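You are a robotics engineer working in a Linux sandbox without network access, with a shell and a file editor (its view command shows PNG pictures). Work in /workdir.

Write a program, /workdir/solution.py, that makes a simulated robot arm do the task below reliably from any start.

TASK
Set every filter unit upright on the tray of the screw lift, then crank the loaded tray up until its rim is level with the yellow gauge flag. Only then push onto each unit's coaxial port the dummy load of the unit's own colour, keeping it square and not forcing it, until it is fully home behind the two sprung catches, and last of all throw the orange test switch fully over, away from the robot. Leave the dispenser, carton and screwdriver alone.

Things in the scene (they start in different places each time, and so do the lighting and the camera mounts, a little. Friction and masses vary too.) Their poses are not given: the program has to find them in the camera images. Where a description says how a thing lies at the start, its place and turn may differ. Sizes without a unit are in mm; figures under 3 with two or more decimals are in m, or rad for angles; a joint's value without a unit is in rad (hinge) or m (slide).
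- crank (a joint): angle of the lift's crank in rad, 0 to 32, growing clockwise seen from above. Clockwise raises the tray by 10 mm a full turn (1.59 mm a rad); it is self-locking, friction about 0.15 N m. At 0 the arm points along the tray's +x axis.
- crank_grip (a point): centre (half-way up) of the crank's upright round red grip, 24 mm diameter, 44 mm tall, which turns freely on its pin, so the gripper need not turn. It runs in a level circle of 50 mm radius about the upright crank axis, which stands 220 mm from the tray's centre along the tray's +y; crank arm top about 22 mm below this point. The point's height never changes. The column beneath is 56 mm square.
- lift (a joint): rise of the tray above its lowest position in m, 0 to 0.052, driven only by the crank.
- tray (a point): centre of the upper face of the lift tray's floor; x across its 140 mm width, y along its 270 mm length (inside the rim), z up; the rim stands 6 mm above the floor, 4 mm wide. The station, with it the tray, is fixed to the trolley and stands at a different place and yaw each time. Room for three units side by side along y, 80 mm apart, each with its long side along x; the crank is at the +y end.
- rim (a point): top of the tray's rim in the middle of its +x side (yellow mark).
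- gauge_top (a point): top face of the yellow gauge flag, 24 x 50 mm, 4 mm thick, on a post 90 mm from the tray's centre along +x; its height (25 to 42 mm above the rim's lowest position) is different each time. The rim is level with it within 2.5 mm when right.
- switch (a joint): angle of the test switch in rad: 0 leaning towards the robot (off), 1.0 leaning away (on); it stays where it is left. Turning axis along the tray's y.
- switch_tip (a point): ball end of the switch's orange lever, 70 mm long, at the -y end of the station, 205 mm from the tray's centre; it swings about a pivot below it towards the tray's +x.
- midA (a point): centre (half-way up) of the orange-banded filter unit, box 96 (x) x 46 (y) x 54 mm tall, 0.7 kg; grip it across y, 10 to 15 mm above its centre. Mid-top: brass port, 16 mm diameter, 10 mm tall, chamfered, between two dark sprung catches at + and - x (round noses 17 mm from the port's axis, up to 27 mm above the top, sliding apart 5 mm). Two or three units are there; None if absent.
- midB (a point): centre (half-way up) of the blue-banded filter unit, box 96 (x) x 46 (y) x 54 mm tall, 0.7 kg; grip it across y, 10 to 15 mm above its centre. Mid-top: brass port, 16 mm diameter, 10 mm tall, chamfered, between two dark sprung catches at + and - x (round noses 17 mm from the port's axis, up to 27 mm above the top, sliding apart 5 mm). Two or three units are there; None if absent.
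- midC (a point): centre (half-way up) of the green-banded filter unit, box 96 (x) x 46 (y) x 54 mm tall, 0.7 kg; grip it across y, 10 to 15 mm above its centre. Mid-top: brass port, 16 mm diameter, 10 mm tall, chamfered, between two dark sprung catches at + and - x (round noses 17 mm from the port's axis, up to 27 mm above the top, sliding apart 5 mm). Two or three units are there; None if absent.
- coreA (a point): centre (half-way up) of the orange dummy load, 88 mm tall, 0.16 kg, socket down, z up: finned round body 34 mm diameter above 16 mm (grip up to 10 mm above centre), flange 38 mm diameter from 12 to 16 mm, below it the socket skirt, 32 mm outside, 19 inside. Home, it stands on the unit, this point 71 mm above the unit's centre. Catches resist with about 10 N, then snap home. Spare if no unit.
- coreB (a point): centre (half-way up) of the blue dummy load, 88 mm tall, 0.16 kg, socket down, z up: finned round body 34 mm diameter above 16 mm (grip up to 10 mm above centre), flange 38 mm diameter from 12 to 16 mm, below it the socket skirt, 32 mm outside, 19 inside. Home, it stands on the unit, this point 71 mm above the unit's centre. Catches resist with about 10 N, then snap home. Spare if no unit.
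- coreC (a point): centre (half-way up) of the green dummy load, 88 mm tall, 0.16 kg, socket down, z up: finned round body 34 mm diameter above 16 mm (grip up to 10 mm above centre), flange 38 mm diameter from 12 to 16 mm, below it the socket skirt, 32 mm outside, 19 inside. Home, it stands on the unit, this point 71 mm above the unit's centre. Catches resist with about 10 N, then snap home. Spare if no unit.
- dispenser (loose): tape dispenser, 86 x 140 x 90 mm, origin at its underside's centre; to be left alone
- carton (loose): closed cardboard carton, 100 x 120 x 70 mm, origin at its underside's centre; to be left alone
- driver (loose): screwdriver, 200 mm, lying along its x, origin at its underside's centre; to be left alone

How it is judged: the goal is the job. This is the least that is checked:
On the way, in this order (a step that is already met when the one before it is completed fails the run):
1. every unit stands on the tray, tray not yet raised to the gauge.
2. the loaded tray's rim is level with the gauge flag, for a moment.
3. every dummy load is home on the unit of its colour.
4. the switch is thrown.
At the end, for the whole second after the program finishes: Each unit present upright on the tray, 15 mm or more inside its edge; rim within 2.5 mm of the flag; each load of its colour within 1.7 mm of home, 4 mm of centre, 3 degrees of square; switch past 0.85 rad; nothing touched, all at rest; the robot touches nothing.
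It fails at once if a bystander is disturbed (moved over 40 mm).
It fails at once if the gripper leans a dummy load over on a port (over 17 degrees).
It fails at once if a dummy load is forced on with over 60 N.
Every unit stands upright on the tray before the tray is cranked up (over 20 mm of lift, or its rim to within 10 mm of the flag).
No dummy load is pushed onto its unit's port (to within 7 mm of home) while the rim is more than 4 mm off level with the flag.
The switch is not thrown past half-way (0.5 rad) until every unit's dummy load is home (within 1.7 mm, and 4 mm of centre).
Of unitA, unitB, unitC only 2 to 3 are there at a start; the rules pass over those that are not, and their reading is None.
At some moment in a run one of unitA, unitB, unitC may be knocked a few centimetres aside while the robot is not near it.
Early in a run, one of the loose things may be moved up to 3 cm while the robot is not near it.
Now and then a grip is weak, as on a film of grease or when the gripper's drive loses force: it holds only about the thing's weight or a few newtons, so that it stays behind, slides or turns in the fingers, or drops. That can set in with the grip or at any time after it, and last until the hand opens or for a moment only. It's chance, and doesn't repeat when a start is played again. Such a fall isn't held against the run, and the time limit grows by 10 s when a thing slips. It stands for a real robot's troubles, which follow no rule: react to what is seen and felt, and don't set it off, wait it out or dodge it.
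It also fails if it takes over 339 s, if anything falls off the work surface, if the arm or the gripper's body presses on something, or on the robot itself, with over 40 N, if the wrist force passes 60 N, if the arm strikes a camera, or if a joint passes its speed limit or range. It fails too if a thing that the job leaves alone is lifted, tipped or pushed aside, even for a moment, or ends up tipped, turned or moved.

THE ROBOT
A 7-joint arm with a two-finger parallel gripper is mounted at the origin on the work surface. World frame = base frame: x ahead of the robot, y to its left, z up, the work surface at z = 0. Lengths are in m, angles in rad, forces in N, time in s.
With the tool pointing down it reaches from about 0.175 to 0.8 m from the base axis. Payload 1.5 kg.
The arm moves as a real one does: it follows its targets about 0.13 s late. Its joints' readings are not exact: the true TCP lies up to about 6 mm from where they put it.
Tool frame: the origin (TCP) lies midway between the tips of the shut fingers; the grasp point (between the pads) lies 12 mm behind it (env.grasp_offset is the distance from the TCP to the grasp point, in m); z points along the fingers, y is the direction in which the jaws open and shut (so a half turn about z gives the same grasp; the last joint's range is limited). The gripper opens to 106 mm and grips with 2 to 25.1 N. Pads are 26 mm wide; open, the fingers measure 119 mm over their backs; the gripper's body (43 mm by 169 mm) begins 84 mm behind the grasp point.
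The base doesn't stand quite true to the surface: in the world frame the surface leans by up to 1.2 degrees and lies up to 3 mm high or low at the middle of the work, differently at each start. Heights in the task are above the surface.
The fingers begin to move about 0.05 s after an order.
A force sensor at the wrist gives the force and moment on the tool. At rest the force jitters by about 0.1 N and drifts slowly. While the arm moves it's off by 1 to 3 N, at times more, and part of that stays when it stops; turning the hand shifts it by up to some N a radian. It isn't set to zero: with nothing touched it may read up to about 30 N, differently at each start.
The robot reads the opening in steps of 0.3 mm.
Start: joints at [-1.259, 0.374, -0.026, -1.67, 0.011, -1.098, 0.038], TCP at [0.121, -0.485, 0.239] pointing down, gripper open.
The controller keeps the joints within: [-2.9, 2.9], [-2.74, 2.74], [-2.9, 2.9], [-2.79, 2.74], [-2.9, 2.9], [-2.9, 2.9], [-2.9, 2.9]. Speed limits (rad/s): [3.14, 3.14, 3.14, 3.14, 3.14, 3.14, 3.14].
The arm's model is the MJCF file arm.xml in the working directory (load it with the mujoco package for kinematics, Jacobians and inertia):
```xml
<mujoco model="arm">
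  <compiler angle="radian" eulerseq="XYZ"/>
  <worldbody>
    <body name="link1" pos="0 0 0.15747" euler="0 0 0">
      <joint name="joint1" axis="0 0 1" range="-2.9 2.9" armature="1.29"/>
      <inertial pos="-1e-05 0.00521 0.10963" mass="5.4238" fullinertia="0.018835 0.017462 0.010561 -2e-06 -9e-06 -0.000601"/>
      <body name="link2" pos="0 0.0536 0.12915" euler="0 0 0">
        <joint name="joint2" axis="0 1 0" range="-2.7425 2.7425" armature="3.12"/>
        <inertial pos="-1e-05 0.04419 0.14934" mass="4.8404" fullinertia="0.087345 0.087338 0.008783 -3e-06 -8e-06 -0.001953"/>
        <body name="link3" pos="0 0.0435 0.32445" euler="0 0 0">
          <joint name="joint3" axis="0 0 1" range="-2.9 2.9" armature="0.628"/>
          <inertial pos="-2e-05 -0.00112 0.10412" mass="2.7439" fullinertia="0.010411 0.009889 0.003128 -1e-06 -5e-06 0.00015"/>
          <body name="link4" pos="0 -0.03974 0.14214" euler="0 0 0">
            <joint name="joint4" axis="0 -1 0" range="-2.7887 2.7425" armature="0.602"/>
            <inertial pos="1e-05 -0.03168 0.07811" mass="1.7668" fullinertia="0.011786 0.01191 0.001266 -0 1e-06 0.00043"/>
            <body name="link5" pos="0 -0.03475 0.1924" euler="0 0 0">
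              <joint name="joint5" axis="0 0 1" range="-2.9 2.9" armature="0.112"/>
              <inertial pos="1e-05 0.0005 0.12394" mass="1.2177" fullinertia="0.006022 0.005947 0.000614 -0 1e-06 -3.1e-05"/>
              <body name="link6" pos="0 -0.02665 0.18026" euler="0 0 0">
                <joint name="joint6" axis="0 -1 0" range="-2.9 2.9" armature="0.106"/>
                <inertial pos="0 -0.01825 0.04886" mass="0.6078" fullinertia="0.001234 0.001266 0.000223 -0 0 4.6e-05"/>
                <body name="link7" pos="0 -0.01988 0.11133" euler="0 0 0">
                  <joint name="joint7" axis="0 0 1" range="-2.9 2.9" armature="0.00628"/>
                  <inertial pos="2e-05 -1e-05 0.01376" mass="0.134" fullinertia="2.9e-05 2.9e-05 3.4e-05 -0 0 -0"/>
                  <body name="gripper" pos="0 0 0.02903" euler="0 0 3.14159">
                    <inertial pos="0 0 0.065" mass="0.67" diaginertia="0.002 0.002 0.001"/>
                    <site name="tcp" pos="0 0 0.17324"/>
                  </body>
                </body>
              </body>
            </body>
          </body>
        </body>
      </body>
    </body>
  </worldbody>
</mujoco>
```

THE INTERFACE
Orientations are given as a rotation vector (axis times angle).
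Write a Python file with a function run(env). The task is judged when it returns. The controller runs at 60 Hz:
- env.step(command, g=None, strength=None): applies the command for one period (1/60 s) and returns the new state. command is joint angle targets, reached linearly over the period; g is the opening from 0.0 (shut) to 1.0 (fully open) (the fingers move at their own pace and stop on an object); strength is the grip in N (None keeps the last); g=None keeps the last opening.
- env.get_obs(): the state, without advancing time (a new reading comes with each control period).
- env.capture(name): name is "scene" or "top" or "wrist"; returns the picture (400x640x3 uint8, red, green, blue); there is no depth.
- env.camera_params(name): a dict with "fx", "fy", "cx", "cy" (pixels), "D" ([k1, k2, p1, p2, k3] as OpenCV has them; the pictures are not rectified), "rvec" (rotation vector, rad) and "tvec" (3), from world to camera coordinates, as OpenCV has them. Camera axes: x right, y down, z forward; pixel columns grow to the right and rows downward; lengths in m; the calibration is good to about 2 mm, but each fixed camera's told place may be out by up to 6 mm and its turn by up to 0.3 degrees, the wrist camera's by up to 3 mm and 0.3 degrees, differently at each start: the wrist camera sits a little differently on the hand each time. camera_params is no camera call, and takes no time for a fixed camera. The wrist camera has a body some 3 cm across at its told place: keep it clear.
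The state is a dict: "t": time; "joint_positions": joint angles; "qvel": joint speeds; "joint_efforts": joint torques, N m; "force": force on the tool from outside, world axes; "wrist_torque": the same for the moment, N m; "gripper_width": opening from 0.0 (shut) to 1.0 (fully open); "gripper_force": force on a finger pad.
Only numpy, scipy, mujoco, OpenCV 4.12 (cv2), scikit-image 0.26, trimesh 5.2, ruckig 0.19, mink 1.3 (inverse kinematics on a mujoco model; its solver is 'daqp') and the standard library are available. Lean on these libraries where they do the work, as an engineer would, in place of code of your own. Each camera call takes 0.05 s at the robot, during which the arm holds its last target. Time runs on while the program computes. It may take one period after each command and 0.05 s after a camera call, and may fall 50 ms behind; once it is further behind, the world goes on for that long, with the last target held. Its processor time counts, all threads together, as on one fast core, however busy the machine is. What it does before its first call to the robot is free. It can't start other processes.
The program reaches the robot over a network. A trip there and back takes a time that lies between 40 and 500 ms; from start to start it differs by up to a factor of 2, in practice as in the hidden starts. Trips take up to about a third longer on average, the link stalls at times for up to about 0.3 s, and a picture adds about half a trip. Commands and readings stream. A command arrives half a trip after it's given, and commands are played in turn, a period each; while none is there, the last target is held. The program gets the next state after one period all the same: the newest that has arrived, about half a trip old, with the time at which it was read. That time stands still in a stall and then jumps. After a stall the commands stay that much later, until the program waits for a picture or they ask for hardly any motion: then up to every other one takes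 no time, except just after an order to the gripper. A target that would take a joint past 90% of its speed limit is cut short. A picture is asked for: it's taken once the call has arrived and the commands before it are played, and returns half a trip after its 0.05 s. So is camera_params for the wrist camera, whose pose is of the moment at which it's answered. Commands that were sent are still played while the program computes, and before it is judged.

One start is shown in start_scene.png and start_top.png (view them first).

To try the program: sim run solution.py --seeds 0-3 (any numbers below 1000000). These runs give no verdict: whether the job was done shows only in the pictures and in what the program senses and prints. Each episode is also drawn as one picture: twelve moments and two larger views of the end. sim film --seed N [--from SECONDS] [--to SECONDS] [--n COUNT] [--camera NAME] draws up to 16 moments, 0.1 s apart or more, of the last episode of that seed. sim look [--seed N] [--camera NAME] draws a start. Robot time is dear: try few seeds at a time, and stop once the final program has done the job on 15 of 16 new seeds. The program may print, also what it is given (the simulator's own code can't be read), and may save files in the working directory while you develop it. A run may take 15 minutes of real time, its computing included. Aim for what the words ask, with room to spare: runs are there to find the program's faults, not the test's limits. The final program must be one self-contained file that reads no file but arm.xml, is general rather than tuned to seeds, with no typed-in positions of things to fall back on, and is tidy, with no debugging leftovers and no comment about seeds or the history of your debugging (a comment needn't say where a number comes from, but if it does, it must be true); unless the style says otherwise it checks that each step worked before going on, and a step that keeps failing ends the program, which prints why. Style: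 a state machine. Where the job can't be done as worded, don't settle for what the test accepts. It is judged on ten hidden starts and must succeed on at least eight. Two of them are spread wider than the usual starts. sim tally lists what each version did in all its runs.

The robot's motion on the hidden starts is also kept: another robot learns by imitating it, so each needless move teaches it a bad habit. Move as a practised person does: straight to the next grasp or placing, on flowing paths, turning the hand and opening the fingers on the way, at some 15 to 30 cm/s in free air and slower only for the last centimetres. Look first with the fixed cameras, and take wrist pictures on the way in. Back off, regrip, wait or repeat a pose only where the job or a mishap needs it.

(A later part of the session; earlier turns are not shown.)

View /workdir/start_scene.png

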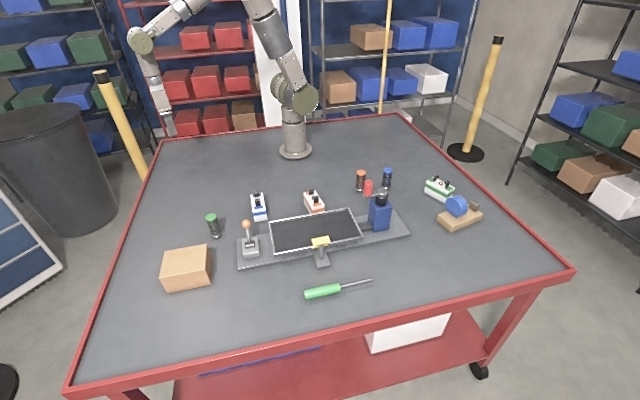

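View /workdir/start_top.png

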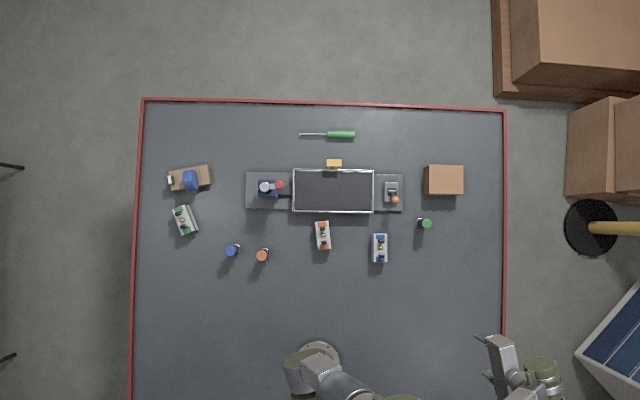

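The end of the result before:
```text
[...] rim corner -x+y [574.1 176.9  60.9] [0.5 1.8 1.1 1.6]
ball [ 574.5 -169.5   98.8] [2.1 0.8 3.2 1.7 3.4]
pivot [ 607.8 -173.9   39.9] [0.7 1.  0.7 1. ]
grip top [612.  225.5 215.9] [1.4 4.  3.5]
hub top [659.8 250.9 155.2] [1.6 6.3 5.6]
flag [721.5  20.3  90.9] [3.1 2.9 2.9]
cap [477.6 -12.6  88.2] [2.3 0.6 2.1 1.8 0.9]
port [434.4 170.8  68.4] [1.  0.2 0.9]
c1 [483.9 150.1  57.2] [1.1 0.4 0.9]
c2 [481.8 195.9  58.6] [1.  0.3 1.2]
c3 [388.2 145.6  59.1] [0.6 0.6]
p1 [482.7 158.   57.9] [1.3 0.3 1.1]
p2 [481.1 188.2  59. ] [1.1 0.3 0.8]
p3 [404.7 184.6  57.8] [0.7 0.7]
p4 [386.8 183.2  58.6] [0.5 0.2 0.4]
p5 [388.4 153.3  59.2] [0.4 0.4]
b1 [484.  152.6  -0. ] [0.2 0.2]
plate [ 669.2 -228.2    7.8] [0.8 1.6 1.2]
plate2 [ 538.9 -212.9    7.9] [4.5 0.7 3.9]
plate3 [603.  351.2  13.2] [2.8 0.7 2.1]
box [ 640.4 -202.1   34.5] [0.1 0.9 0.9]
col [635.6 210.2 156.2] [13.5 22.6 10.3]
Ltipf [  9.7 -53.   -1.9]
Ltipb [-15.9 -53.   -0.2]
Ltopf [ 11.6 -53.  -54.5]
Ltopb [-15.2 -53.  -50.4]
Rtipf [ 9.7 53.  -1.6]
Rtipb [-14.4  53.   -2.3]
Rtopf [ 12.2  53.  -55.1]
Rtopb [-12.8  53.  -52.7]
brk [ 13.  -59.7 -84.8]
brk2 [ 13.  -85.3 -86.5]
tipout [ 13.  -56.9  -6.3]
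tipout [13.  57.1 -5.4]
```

```bash
cd /workdir; cat > dev/p1_vision.py <<'E'
"""Load filter units on a screw lift, crank it to its gauge, fit the dummy loads, throw the switch.

Every thing is modelled as a stack of coloured convex parts. It is found by template matching and
measured by fitting its outline to the edges in a picture. A state machine (class Job) does the work.
"""
from collections import namedtuple
from itertools import product

import cv2
import mink
import mujoco
import numpy as np
import ruckig
from scipy.spatial.transform import Rotation

MM = 1e-3
DT = 1 / 60

# ---------------------------------------------------------------------------------- geometry


def frame(x=0.0, y=0.0, z=0.0, yaw=0.0, pitch=0.0, roll=0.0):
    """4x4 transform: a turn by roll about x, pitch about y and yaw about z, then a shift."""
    T = np.eye(4)
    T[:3, :3] = Rotation.from_euler("xyz", [roll, pitch, yaw]).as_matrix()
    T[:3, 3] = x, y, z
    return T


def nudged(T, d):
    """T shifted by d[:3] and turned about its own origin by the rotation vector d[3:6]."""
    out = np.eye(4)
    out[:3, :3] = cv2.Rodrigues(np.array(d[3:6], float))[0] @ T[:3, :3]
    out[:3, 3] = T[:3, 3] + d[:3]
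    return out


def moved(T, points):
    return np.asarray(points) @ T[:3, :3].T + T[:3, 3]


def yaw_of(T):
    return np.arctan2(T[1, 0], T[0, 0])


def wrap(angle, period=2 * np.pi):
    return (angle + period / 2) % period - period / 2


def box(x0, x1, y0, y1, z0, z1):
    """Corners, in m, of a box given in mm."""
    return np.array(list(product((x0, x1), (y0, y1), (z0, z1)))) * MM


def drum(radius, z0, z1, x=0.0, top_radius=None, sides=32):
    """Corners, in m, of an upright cylinder or cone given in mm."""
    a = np.arange(sides) * 2 * np.pi / sides
    rings = [np.c_[x + r * np.cos(a), r * np.sin(a), np.full(sides, z)]
             for r, z in ((radius, z0), (top_radius or radius, z1))]
    return np.vstack(rings) * MM


def ball(radius, z):
    """Points, in m, spread over a sphere on the z axis given in mm."""
    h = np.linspace(-1, 1, 400)
    a = np.arange(400) * np.pi * (3 - np.sqrt(5))
    r = np.sqrt(1 - h * h)
    return (radius * np.c_[r * np.cos(a), r * np.sin(a), h] + (0, 0, z)) * MM


# ---------------------------------------------------------------------------------- how things look

# A convex, evenly coloured piece of a thing. Only outlines between two sharp parts are measured.
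Part = namedtuple("Part", "corners rgb sharp", defaults=(True,))

COLOURS = {"orange": (225, 130, 85), "blue": (70, 105, 190), "green": (75, 150, 90)}
HUES = {"orange": 18, "blue": 222, "green": 130, "yellow": 44, "red": 358, "tan": 32}
SURFACE, WHITE, GREY, DARK = (115, 118, 122), (205, 207, 210), (130, 132, 135), (40, 40, 42)
YELLOW, RED, BRASS, NAVY = (240, 205, 110), (210, 70, 75), (190, 155, 70), (50, 70, 130)
TAN, PAD_GREEN = (190, 150, 110), (95, 110, 90)

UNIT_HALF = np.array([48, 23, 27]) * MM
LOAD_HALF = np.array([19, 19, 44]) * MM
HOME_HEIGHT = 71 * MM           # a seated load's centre above its unit's centre
TRAY_HALF = np.array([70, 135]) * MM
RIM_HEIGHT = 6 * MM
TRAY_HEIGHT = 48 * MM           # the lowered tray's floor above the surface, roughly
CRANK_Y, CRANK_RADIUS = 220 * MM, 50 * MM
CRANK_HEIGHT = 190 * MM         # the grip's centre above the surface
LIFT_PER_RAD = 10 * MM / (2 * np.pi)
SWITCH_Y, PIVOT_HEIGHT, LEVER, BALL_RADIUS = -205 * MM, 38 * MM, 70 * MM, 11 * MM
THROW = 0.5                     # the lever's lean from upright at either stop


def unit_parts(rgb):
    parts = [Part(box(-48, 48, -23, 23, -27, 3), GREY), Part(box(-48.3, 48.3, -23.3, 23.3, 3, 18), rgb),
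             Part(box(-48, 48, -23, 23, 18, 26.9), GREY), Part(box(-48, 48, -23, 23, 27, 27), WHITE),
             Part(np.vstack([drum(8, 27, 32), drum(8, 32, 37, top_radius=4.5)]), BRASS)]
    for s in (-1, 1):
        roller = drum(5, -9, 9, sides=12)[:, [0, 2, 1]] + np.array([s * 22, 0, 49]) * MM
        parts += [Part(box(s * 29, s * 47, -15, 15, 27, 27.6), rgb),
                  Part(box(s * 23, s * 28, -8, 8, 27, 49), DARK, False), Part(roller, DARK, False)]
    return parts


def load_parts(rgb):
    return [Part(drum(16, -44, -32), GREY, False), Part(drum(19, -32, -28), (150, 150, 152)),
            Part(drum(17, -28, 38), DARK), Part(drum(17, 38, 44), rgb)]


def tray_parts():
    rim = [(-74, -70, -139, 139), (70, 74, -139, 139), (-74, 74, -139, -135), (-74, 74, 135, 139)]
    return ([Part(box(-70, 70, -135, 135, 0, 0), (85, 85, 88), False)]
            + [Part(box(*bar, -4, 5.9), GREY, False) for bar in rim]
            + [Part(box(*bar, 6, 6), WHITE) for bar in rim]
            + [Part(box(70, 76, -25, 25, 2, 6.4), YELLOW, False)])


TRAY = tray_parts()
FLAG = [Part(box(78, 102, -25, 25, -4, 0), YELLOW)]
COLUMN = [Part(box(-28, 28, -28, 28, -180, -70), NAVY), Part(drum(18, -70, -30), DARK, False)]
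CRANK = [Part(box(0, 58, -10, 10, -30, -23), WHITE, False), Part(drum(16, -30, -22), WHITE),
         Part(drum(12, -22, 22, x=50), RED)]
SWITCH_LEVER = [Part(drum(4, 0, 60, sides=8), GREY, False), Part(ball(11, 70), COLOURS["orange"])]
CARTON = [Part(box(-50, 50, -60, 60, -35, 35), TAN)]
DISPENSER = [Part(box(-35, 35, -70, 70, -45, -20), (160, 135, 95)),
             Part(drum(35, -22, 22)[:, [2, 0, 1]] + (0, 0, 10 * MM), (70, 100, 165))]


def hand_parts(width):
    """The fingers in the tool frame, a little oversize: they hide what is behind them."""
    inner = width / 2 / MM
    return [Part(box(-15, 15, s * (inner - 1), s * (inner + 8), -100, 2), GREY, False) for s in (-1, 1)] + \
           [Part(box(-20, 15, s * inner, s * (inner + 35), -100, -82), GREY, False) for s in (-1, 1)]


# ---------------------------------------------------------------------------------- pictures

# Red, green, blue -> brightness and two opponent colours.
OPPONENT = np.array([[0.3, 0.5, 0.2], [1, -1, 0], [0.5, 0.5, -1]], np.float32)
MATCH_WEIGHT = np.array([0.6, 1, 1], np.float32)

# One rigid piece of a model in a picture.
Body = namedtuple("Body", "parts pose")
Fit = namedtuple("Fit", "x cov support")


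def camera_pose(params):
    T = np.eye(4)
    T[:3, :3] = Rotation.from_rotvec(params["rvec"]).as_matrix()
    T[:3, 3] = params["tvec"]
    return np.linalg.inv(T)


class Lens:
    def __init__(self, params):
        self.K = np.array([[params["fx"], 0, params["cx"]], [0, params["fy"], params["cy"]], [0, 0, 1]])
        self.maps = cv2.initUndistortRectifyMap(self.K, np.array(params["D"]), None, self.K, (640, 400),
                                                cv2.CV_32FC1)


class View:
    """A rectified picture, the pose of its camera, and the bodies known to stand in the way."""

    def __init__(self, picture, lens, pose, cover=()):
        self.rgb = cv2.remap(picture, *lens.maps, cv2.INTER_CUBIC, borderMode=cv2.BORDER_REPLICATE)
        self.image = cv2.transform(self.rgb.astype(np.float32), OPPONENT)
        self.K, self.pose, self.cover = lens.K, pose, list(cover)
        self.eye = pose[:3, 3]
        self.matrix = lens.K @ np.linalg.inv(pose)[:3]

    def project(self, points):
        p = points @ self.matrix[:, :3].T + self.matrix[:, 3]
        return p[..., :2] / np.maximum(p[..., 2:], 0.01)

    def shows(self, point):
        u, v = self.project(point)
        return 0 <= u < 640 and 0 <= v < 400

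    def on_level(self, pixel, z):
        """The point at height z that is seen at a pixel."""
        ray = self.pose[:3, :3] @ np.linalg.solve(self.K, [*pixel, 1.0])
        return self.eye + ray * (z - self.eye[2]) / min(ray[2], -1e-3)

    def pixel_size(self, point):
        return np.linalg.norm(point - self.eye) / self.K[0, 0]

    def blobs(self, hue, z, min_area):
        """Centres of the patches of a hue larger than min_area (m^2), taken to lie at height z."""
        h, s, v = cv2.split(cv2.cvtColor(cv2.blur(self.rgb, (3, 3)), cv2.COLOR_RGB2HSV))
        span = 28 if hue in ("blue", "green") else 13
        mask = (np.abs(wrap(2.0 * h - HUES[hue], 360)) < span) & (s > 55) & (v > 40)
        _, _, stats, centres = cv2.connectedComponentsWithStats(mask.astype(np.uint8))
        points = [(self.on_level(c, z), n) for c, n in zip(centres[1:], stats[1:, cv2.CC_STAT_AREA]) if n > 5]
        return [p for p, n in points if n * self.pixel_size(p) ** 2 > min_area]

    def silhouettes(self, bodies):
        """(body number, part, outline in the body's frame, outline in pixels), hindmost part first."""
        for number, (parts, pose) in enumerate(bodies):
            eye_z = (self.eye - pose[:3, 3]) @ pose[:3, 2]
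            for part in sorted(parts, key=lambda p: min(p.corners[:, 2].max() - eye_z,
                                                        eye_z - p.corners[:, 2].min())):
                uv = self.project(moved(pose, part.corners))
                hull = cv2.convexHull(uv.astype(np.float32), returnPoints=False)[:, 0]
                yield number, part, part.corners[hull], uv[hull]

    def match(self, bodies, reach, detail):
        """Slide a drawing of the bodies up to `reach` over the picture, resolved to `detail` (both in m).

        Returns the best correlation and the level shift of the first body that gives it.
        """
        origin = bodies[0].pose[:3, 3]
        if not self.shows(origin):
            return 0.0, np.zeros(3)
        size = self.pixel_size(origin)
        step = max(1.0, detail / size)
        shapes = [(part.rgb, uv) for _, part, _, uv in self.silhouettes(bodies)]
        corners = np.vstack([uv for _, uv in shapes]).clip((-100, -100), (740, 500))
        low = corners.min(0) - 3 * step
        w, h = ((corners.max(0) - low) / step + 4).astype(int)
        drawing = np.full((h, w, 3), SURFACE, np.uint8)
        for rgb, uv in shapes:
            cv2.fillConvexPoly(drawing, np.int32(16 * (uv - low) / step), rgb, cv2.LINE_AA, 4)
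        drawing = cv2.transform(drawing.astype(np.float32), OPPONENT) * MATCH_WEIGHT
        r = int(reach / size / step) + 1
        warp = np.array([[step, 0, low[0] - r * step], [0, step, low[1] - r * step]])
        window = cv2.warpAffine(self.image, warp, (w + 2 * r, h + 2 * r), borderMode=cv2.BORDER_REPLICATE,
                                flags=cv2.INTER_LINEAR | cv2.WARP_INVERSE_MAP) * MATCH_WEIGHT
        scores = cv2.matchTemplate(cv2.blur(window, (2, 2)), cv2.blur(drawing, (2, 2)), cv2.TM_CCOEFF_NORMED)
        _, score, _, at = cv2.minMaxLoc(scores)
        return score, self.on_level(self.project(origin) + (np.array(at) - r) * step, origin[2]) - origin

    def edges(self, bodies, reach):
        """Search `reach` pixels to either side of the bodies' visible outlines for the edges they predict.

        Returns, per outline point: body number, point in that body, normal, pixel found, and whether it was.
        """
        layers = np.zeros((400, 640), np.uint8)
        looks, sharp, rows = [SURFACE], [True], []
        for layer, (number, part, local, uv) in enumerate(self.silhouettes([*bodies, *self.cover]), 1):
            cv2.fillConvexPoly(layers, np.int32(16 * uv), layer, cv2.LINE_8, 4)
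            looks.append(part.rgb)
            sharp.append(part.sharp and number < len(bodies))
            if sharp[-1]:
                side = np.roll(uv, -1, 0) - uv
                length = np.linalg.norm(side, axis=1) + 1e-9
                ends = np.cumsum(length)
                s = np.linspace(0, ends[-1], int(np.clip(ends[-1] / 2, 12, 160)), endpoint=False)
                i = np.searchsorted(ends, s, "right")
                share = (1 - (ends[i] - s) / length[i])[:, None]
                point = local[i] + share * (np.roll(local, -1, 0) - local)[i]
                rows.append(np.c_[np.full(len(s), number), np.full(len(s), layer), point,
                                  self.project(moved(bodies[number].pose, point)),
                                  side[i][:, ::-1] * (1, -1) / length[i, None]])
        rows = np.vstack(rows)
        rows = rows[np.all((rows[:, 5:7] > 3) & (rows[:, 5:7] < (636, 396)), axis=1)]
        layer, pixel, normal = rows[:, 1].astype(int), rows[:, 5:7], rows[:, 7:]
        inside, outside = (layers[tuple(np.rint(pixel + k * normal).astype(int).T[::-1])] for k in (-1, 1.6))
        looks = np.array(looks, np.float32) @ OPPONENT.T
        contrast = looks[layer] - looks[outside]
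        coloured = np.linalg.norm(contrast[:, 1:], axis=1) > 20
        contrast *= np.where(coloured[:, None], (0, 1, 1), (1, 0, 0))
        strength = np.linalg.norm(contrast, axis=1)
        keep = (inside <= layer) & (outside < layer) & np.array(sharp)[outside] & (strength > 20)
        rows, pixel, normal = rows[keep], pixel[keep], normal[keep]
        if not keep.any():
            return rows[:, 0].astype(int), rows[:, 2:5], normal, pixel, keep[keep]

        offsets = np.arange(-reach - 1.5, reach + 1.6, 0.5)
        grid = (pixel[:, None] + offsets[:, None] * normal[:, None]).astype(np.float32)
        profile = cv2.remap(self.image, grid, None, cv2.INTER_LINEAR, borderMode=cv2.BORDER_REPLICATE)
        profile = np.einsum("nkc,nc->nk", profile, contrast[keep] / strength[keep, None] ** 2)
        drop = profile[:, :-4] + profile[:, 1:-3] - profile[:, 3:-1] - profile[:, 4:]
        offsets = offsets[2:-2]
        k = 1 + np.argmax((drop * np.exp(-0.5 * (offsets / reach) ** 2))[:, 1:-1], axis=1)
        before, peak, after = (drop[np.arange(len(k)), k + j] for j in (-1, 0, 1))
        shift = offsets[k] + np.clip(0.25 * (after - before) / np.maximum(2 * peak - before - after, 1e-6), -1, 1)
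        return rows[:, 0].astype(int), rows[:, 2:5], normal, pixel + shift[:, None] * normal, peak > 0.2


def fit(views, model, prior, reaches=(6, 3, 2)):
    """Find the x at which the outlines of the bodies model(x) lie on the pictures' edges.

    x = 0 is the first guess, `prior` its standard deviations. The result's support is the share of
    the outline that was found where the fit puts it.
    """
    stiffness = np.diag(np.asarray(prior, float) ** -2)
    x = np.zeros(len(stiffness))
    for reach in reaches:
        seen = [(view, *view.edges(model(x), reach)) for view in views]
        found = np.concatenate([s[-1] for s in seen])
        if found.sum() < 8:
            return Fit(x, np.linalg.inv(stiffness), 0.0)

        def misses(x):
            poses = np.array([body.pose for body in model(x)])
            return np.concatenate([
                np.sum((view.project(np.einsum("nij,nj->ni", poses[b, :3, :3], p) + poses[b, :3, 3]) - uv) * n, 1)
                for view, b, p, n, uv, _ in seen])

        miss = misses(x)
        jacobian = np.array([(misses(x + 1e-5 * e) - miss) / 1e-5 for e in np.eye(len(x))]).T
        for scale in (reach / 2, reach / 3, reach / 4, reach / 5):
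            weighted = jacobian.T * (found / (1 + (miss / scale) ** 2) ** 2)
            information = weighted @ jacobian + stiffness
            step = -np.linalg.solve(information, weighted @ miss + stiffness @ x)
            x, miss = x + step, miss + jacobian @ step
    return Fit(x, np.linalg.inv(information), np.mean(found & (np.abs(miss) < 1)))
E
cat > dev/common.py <<'E'
import pickle,glob,sys
def overlay(view,bodies,s=4,pad=20,reach=2):
    b,p,n,uv,f=view.edges(bodies,reach)
    P=np.array([x.pose for x in bodies]);pr=view.project(np.einsum("nij,nj->ni",P[b,:3,:3],p)+P[b,:3,3])
    allp=np.vstack([u for *_,u in view.silhouettes(bodies)])
    lo=np.clip(allp.min(0)-pad,0,[600,360]).astype(int);hi=np.clip(allp.max(0)+pad,lo+10,[640,400]).astype(int)
    if s is None: s=480/max(hi-lo)
    o=cv2.resize(view.rgb[lo[1]:hi[1],lo[0]:hi[0]],None,fx=s,fy=s,interpolation=cv2.INTER_CUBIC)
    for _,part,_,u in view.silhouettes(bodies):
        if not part.sharp: cv2.polylines(o,[np.int32((u-lo+.5)*s)],True,(0,200,255),1)
    for a,c,k in zip(pr,uv,f):
        cv2.circle(o,tuple(np.int32((a-lo+.5)*s)),1,(0,255,0) if k and np.linalg.norm(a-c)<1 else (255,0,255),-1)
    return o
def sheet(ims,name,w=480,h=480,n=4):
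    T=[]
    for im in ims:
        k=min(w/im.shape[1],h/im.shape[0])
        if k<1: im=cv2.resize(im,None,fx=k,fy=k,interpolation=cv2.INTER_AREA)
        c=np.zeros((h,w,3),np.uint8);im=im[:h,:w];c[:im.shape[0],:im.shape[1]]=im;T.append(c)
    while len(T)%n:T.append(T[0]*0)
    cv2.imwrite('pics/'+name+'.png',np.vstack([np.hstack(T[i:i+n]) for i in range(0,len(T),n)])[...,::-1])
np.set_printoptions(precision=2,suppress=True,linewidth=200)
E
cat > dev/t1.py <<'E'
exec(open('dev/p1_vision.py').read());exec(open('dev/common.py').read())
import time
fx,pics,log=pickle.load(open(glob.glob('data/ex_*')[0],'rb'))
L=Lens(pics[0][1])
V=[View(im,L,camera_pose(c),[Body(hand_parts(o['gripper_width']*.106),camera_pose(c)@np.linalg.inv(nudged(frame(.075,-.014,-.1527),[0,0,0,-0.2192,-0.221,1.5595])))]) for im,c,o in pics]
ims=[]
def go(i,parts,T,prior=(.006,.006,.006,.01,.01,.1)):
    t=time.time();s,sh=V[i].match([Body(parts,T)],.02,.0015);T=nudged(T,[*sh,0,0,0]);t1=time.time()
    f=fit([V[i]],lambda x:[Body(parts,nudged(T,x))],prior);T=nudged(T,f.x)
    print(i,round(s,2),T[:3,3]*1e3,np.degrees(f.x[3:]),np.sqrt(np.diag(f.cov))*1e3,round(f.support,2),round(t1-t,3),round(time.time()-t1,3));ims.append(overlay(V[i],[Body(parts,T)],None))
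for i in(1,3,4,14): go(i,unit_parts(COLOURS['orange']),frame(.435,.171,.029))
for i in(0,2,4,15): go(i,load_parts(COLOURS['orange']),frame(.4776,-.0126,.044))
for i in(9,10): go(i,COLUMN+CRANK,frame(.655,.252,.19,-2.7),(.006,.006,.006,.01,.01,.1))
for i in(6,13): go(i,SWITCH_LEVER,frame(.607,-.174,.038,-.11,-.5),(.006,.006,.006,.001,.001,.001))
sheet(ims,'a')
ims=[]
for i in (6,8,9,10,11,12,13,14):
    T=frame(.632,.03,.051,-.112)
    s,sh=V[i].match([Body(TRAY,T)],.02,.002);T=nudged(T,[*sh,0,0,0])
    mod=lambda x:[Body(TRAY,nudged(T,x)),Body(FLAG,nudged(T,x)@frame(z=.04+x[6]))]
    f=fit([V[i]],mod,(.006,.006,.006,.02,.02,.1,.01),(8,5,3,2));print(i,round(s,2),nudged(T,f.x)[:3,3]*1e3,np.degrees(f.x[3:6]),34+f.x[6]*1e3,np.sqrt(np.diag(f.cov))*1e3,f.support)
    ims.append(overlay(V[i],mod(f.x),1.5))
sheet(ims[2:],'b',960,600,2)
E
python dev/t1.py
```

View /workdir/pics/a.png

```text
1 0.63 [434.58 168.75  35.19] [ 0.28 -0.12  2.54] [0.22 0.38 0.66 5.74 8.6  4.55] 0.81 0.01 0.008
3 0.84 [435.83 171.5   33.74] [ 0.44 -0.45  2.47] [0.17 0.18 0.36 7.04 7.88 2.64] 0.72 0.003 0.008
4 0.62 [434.17 166.86  36.78] [ 0.15 -0.27  2.47] [0.2  0.42 0.54 4.41 7.61 5.12] 0.69 0.003 0.008
14 0.71 [433.05 170.01  33.15] [0.22 0.03 2.81] [0.29 0.34 0.63 6.47 7.92 4.47] 0.78 0.003 0.007
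0 0.93 [476.5   -8.47  41.67] [ 0.36  0.06 -0.09] [ 0.25  0.75  1.41  5.56  4.02 72.43] 0.92 0.002 0.005
2 0.88 [479.65 -15.26  41.94] [-0.18 -0.4   0.35] [ 0.17  1.32  2.02  6.17  3.46 76.04] 0.91 0.002 0.005
4 0.97 [477.63 -11.74  49.24] [ 0.62 -0.39  0.06] [ 0.1   0.1   0.53  2.58  2.41 41.42] 0.97 0.002 0.005
15 0.94 [476.47 -12.72  46.69] [ 0.5   0.14 -0.08] [ 0.4   0.15  0.91  3.12  4.28 61.3 ] 0.87 0.002 0.005
9 0.0 [655.57 256.43 190.01] [ 0.1   0.1  -0.97] [ 0.66  2.23  6.    9.66  8.82 40.82] 0.13 0.0 0.005
10 0.86 [657.79 249.45 192.14] [ 0.24 -0.42  1.4 ] [ 0.28  0.49  0.81  7.23  4.99 13.57] 0.38 0.003 0.005
6 0.88 [ 604.83 -173.54   38.89] [-0. -0. -0.] [1.5  0.69 5.74 1.   1.   1.  ] 0.34 0.002 0.003
13 0.88 [ 606.28 -171.36   39.4 ] [ 0. -0.  0.] [1.74 3.69 4.39 1.   1.   1.  ] 0.38 0.002 0.003
6 0.37 [628.93  28.59  54.69] [0.24 0.05 0.06] 34.0 [ 0.66  0.98  1.67 14.76 19.82  5.   10.  ] 1.0
8 0.3 [630.91  29.91  53.84] [ 1.13 -0.21 -0.13] 34.0 [ 0.12  0.54  0.15  6.32  2.77  1.79 10.  ] 0.9950980392156863
9 0.48 [632.    31.39  54.2 ] [ 0.6  -0.37 -0.06] 34.0 [ 0.15  0.4   0.56  8.21  3.37  1.35 10.  ] 1.0
10 0.47 [633.16  31.96  53.51] [ 0.09 -0.06 -0.07] 34.0 [ 0.29  1.16  1.3  17.83 19.88  2.65 10.  ] 1.0
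11 0.56 [632.63  27.72  54.62] [ 0.5  -0.15 -0.06] 31.160954527775782 [0.16 0.23 0.57 4.01 5.64 1.7  0.36] 0.9961240310077519
12 0.68 [634.21  32.28  55.21] [ 0.59 -1.3  -0.02] 31.351379982208414 [0.11 0.16 0.34 3.14 5.78 1.25 0.34] 0.9929328621908127
13 0.75 [630.7   31.8   52.47] [ 0.47 -0.16 -0.03] 31.81179579298364 [0.3  0.25 0.2  3.83 4.78 2.52 0.37] 0.9659090909090909
14 0.54 [630.62  34.39  52.22] [0.39 0.07 0.1 ] 34.0 [ 1.88  1.1   0.19 12.42  4.84  2.67 10.  ] 1.0
```

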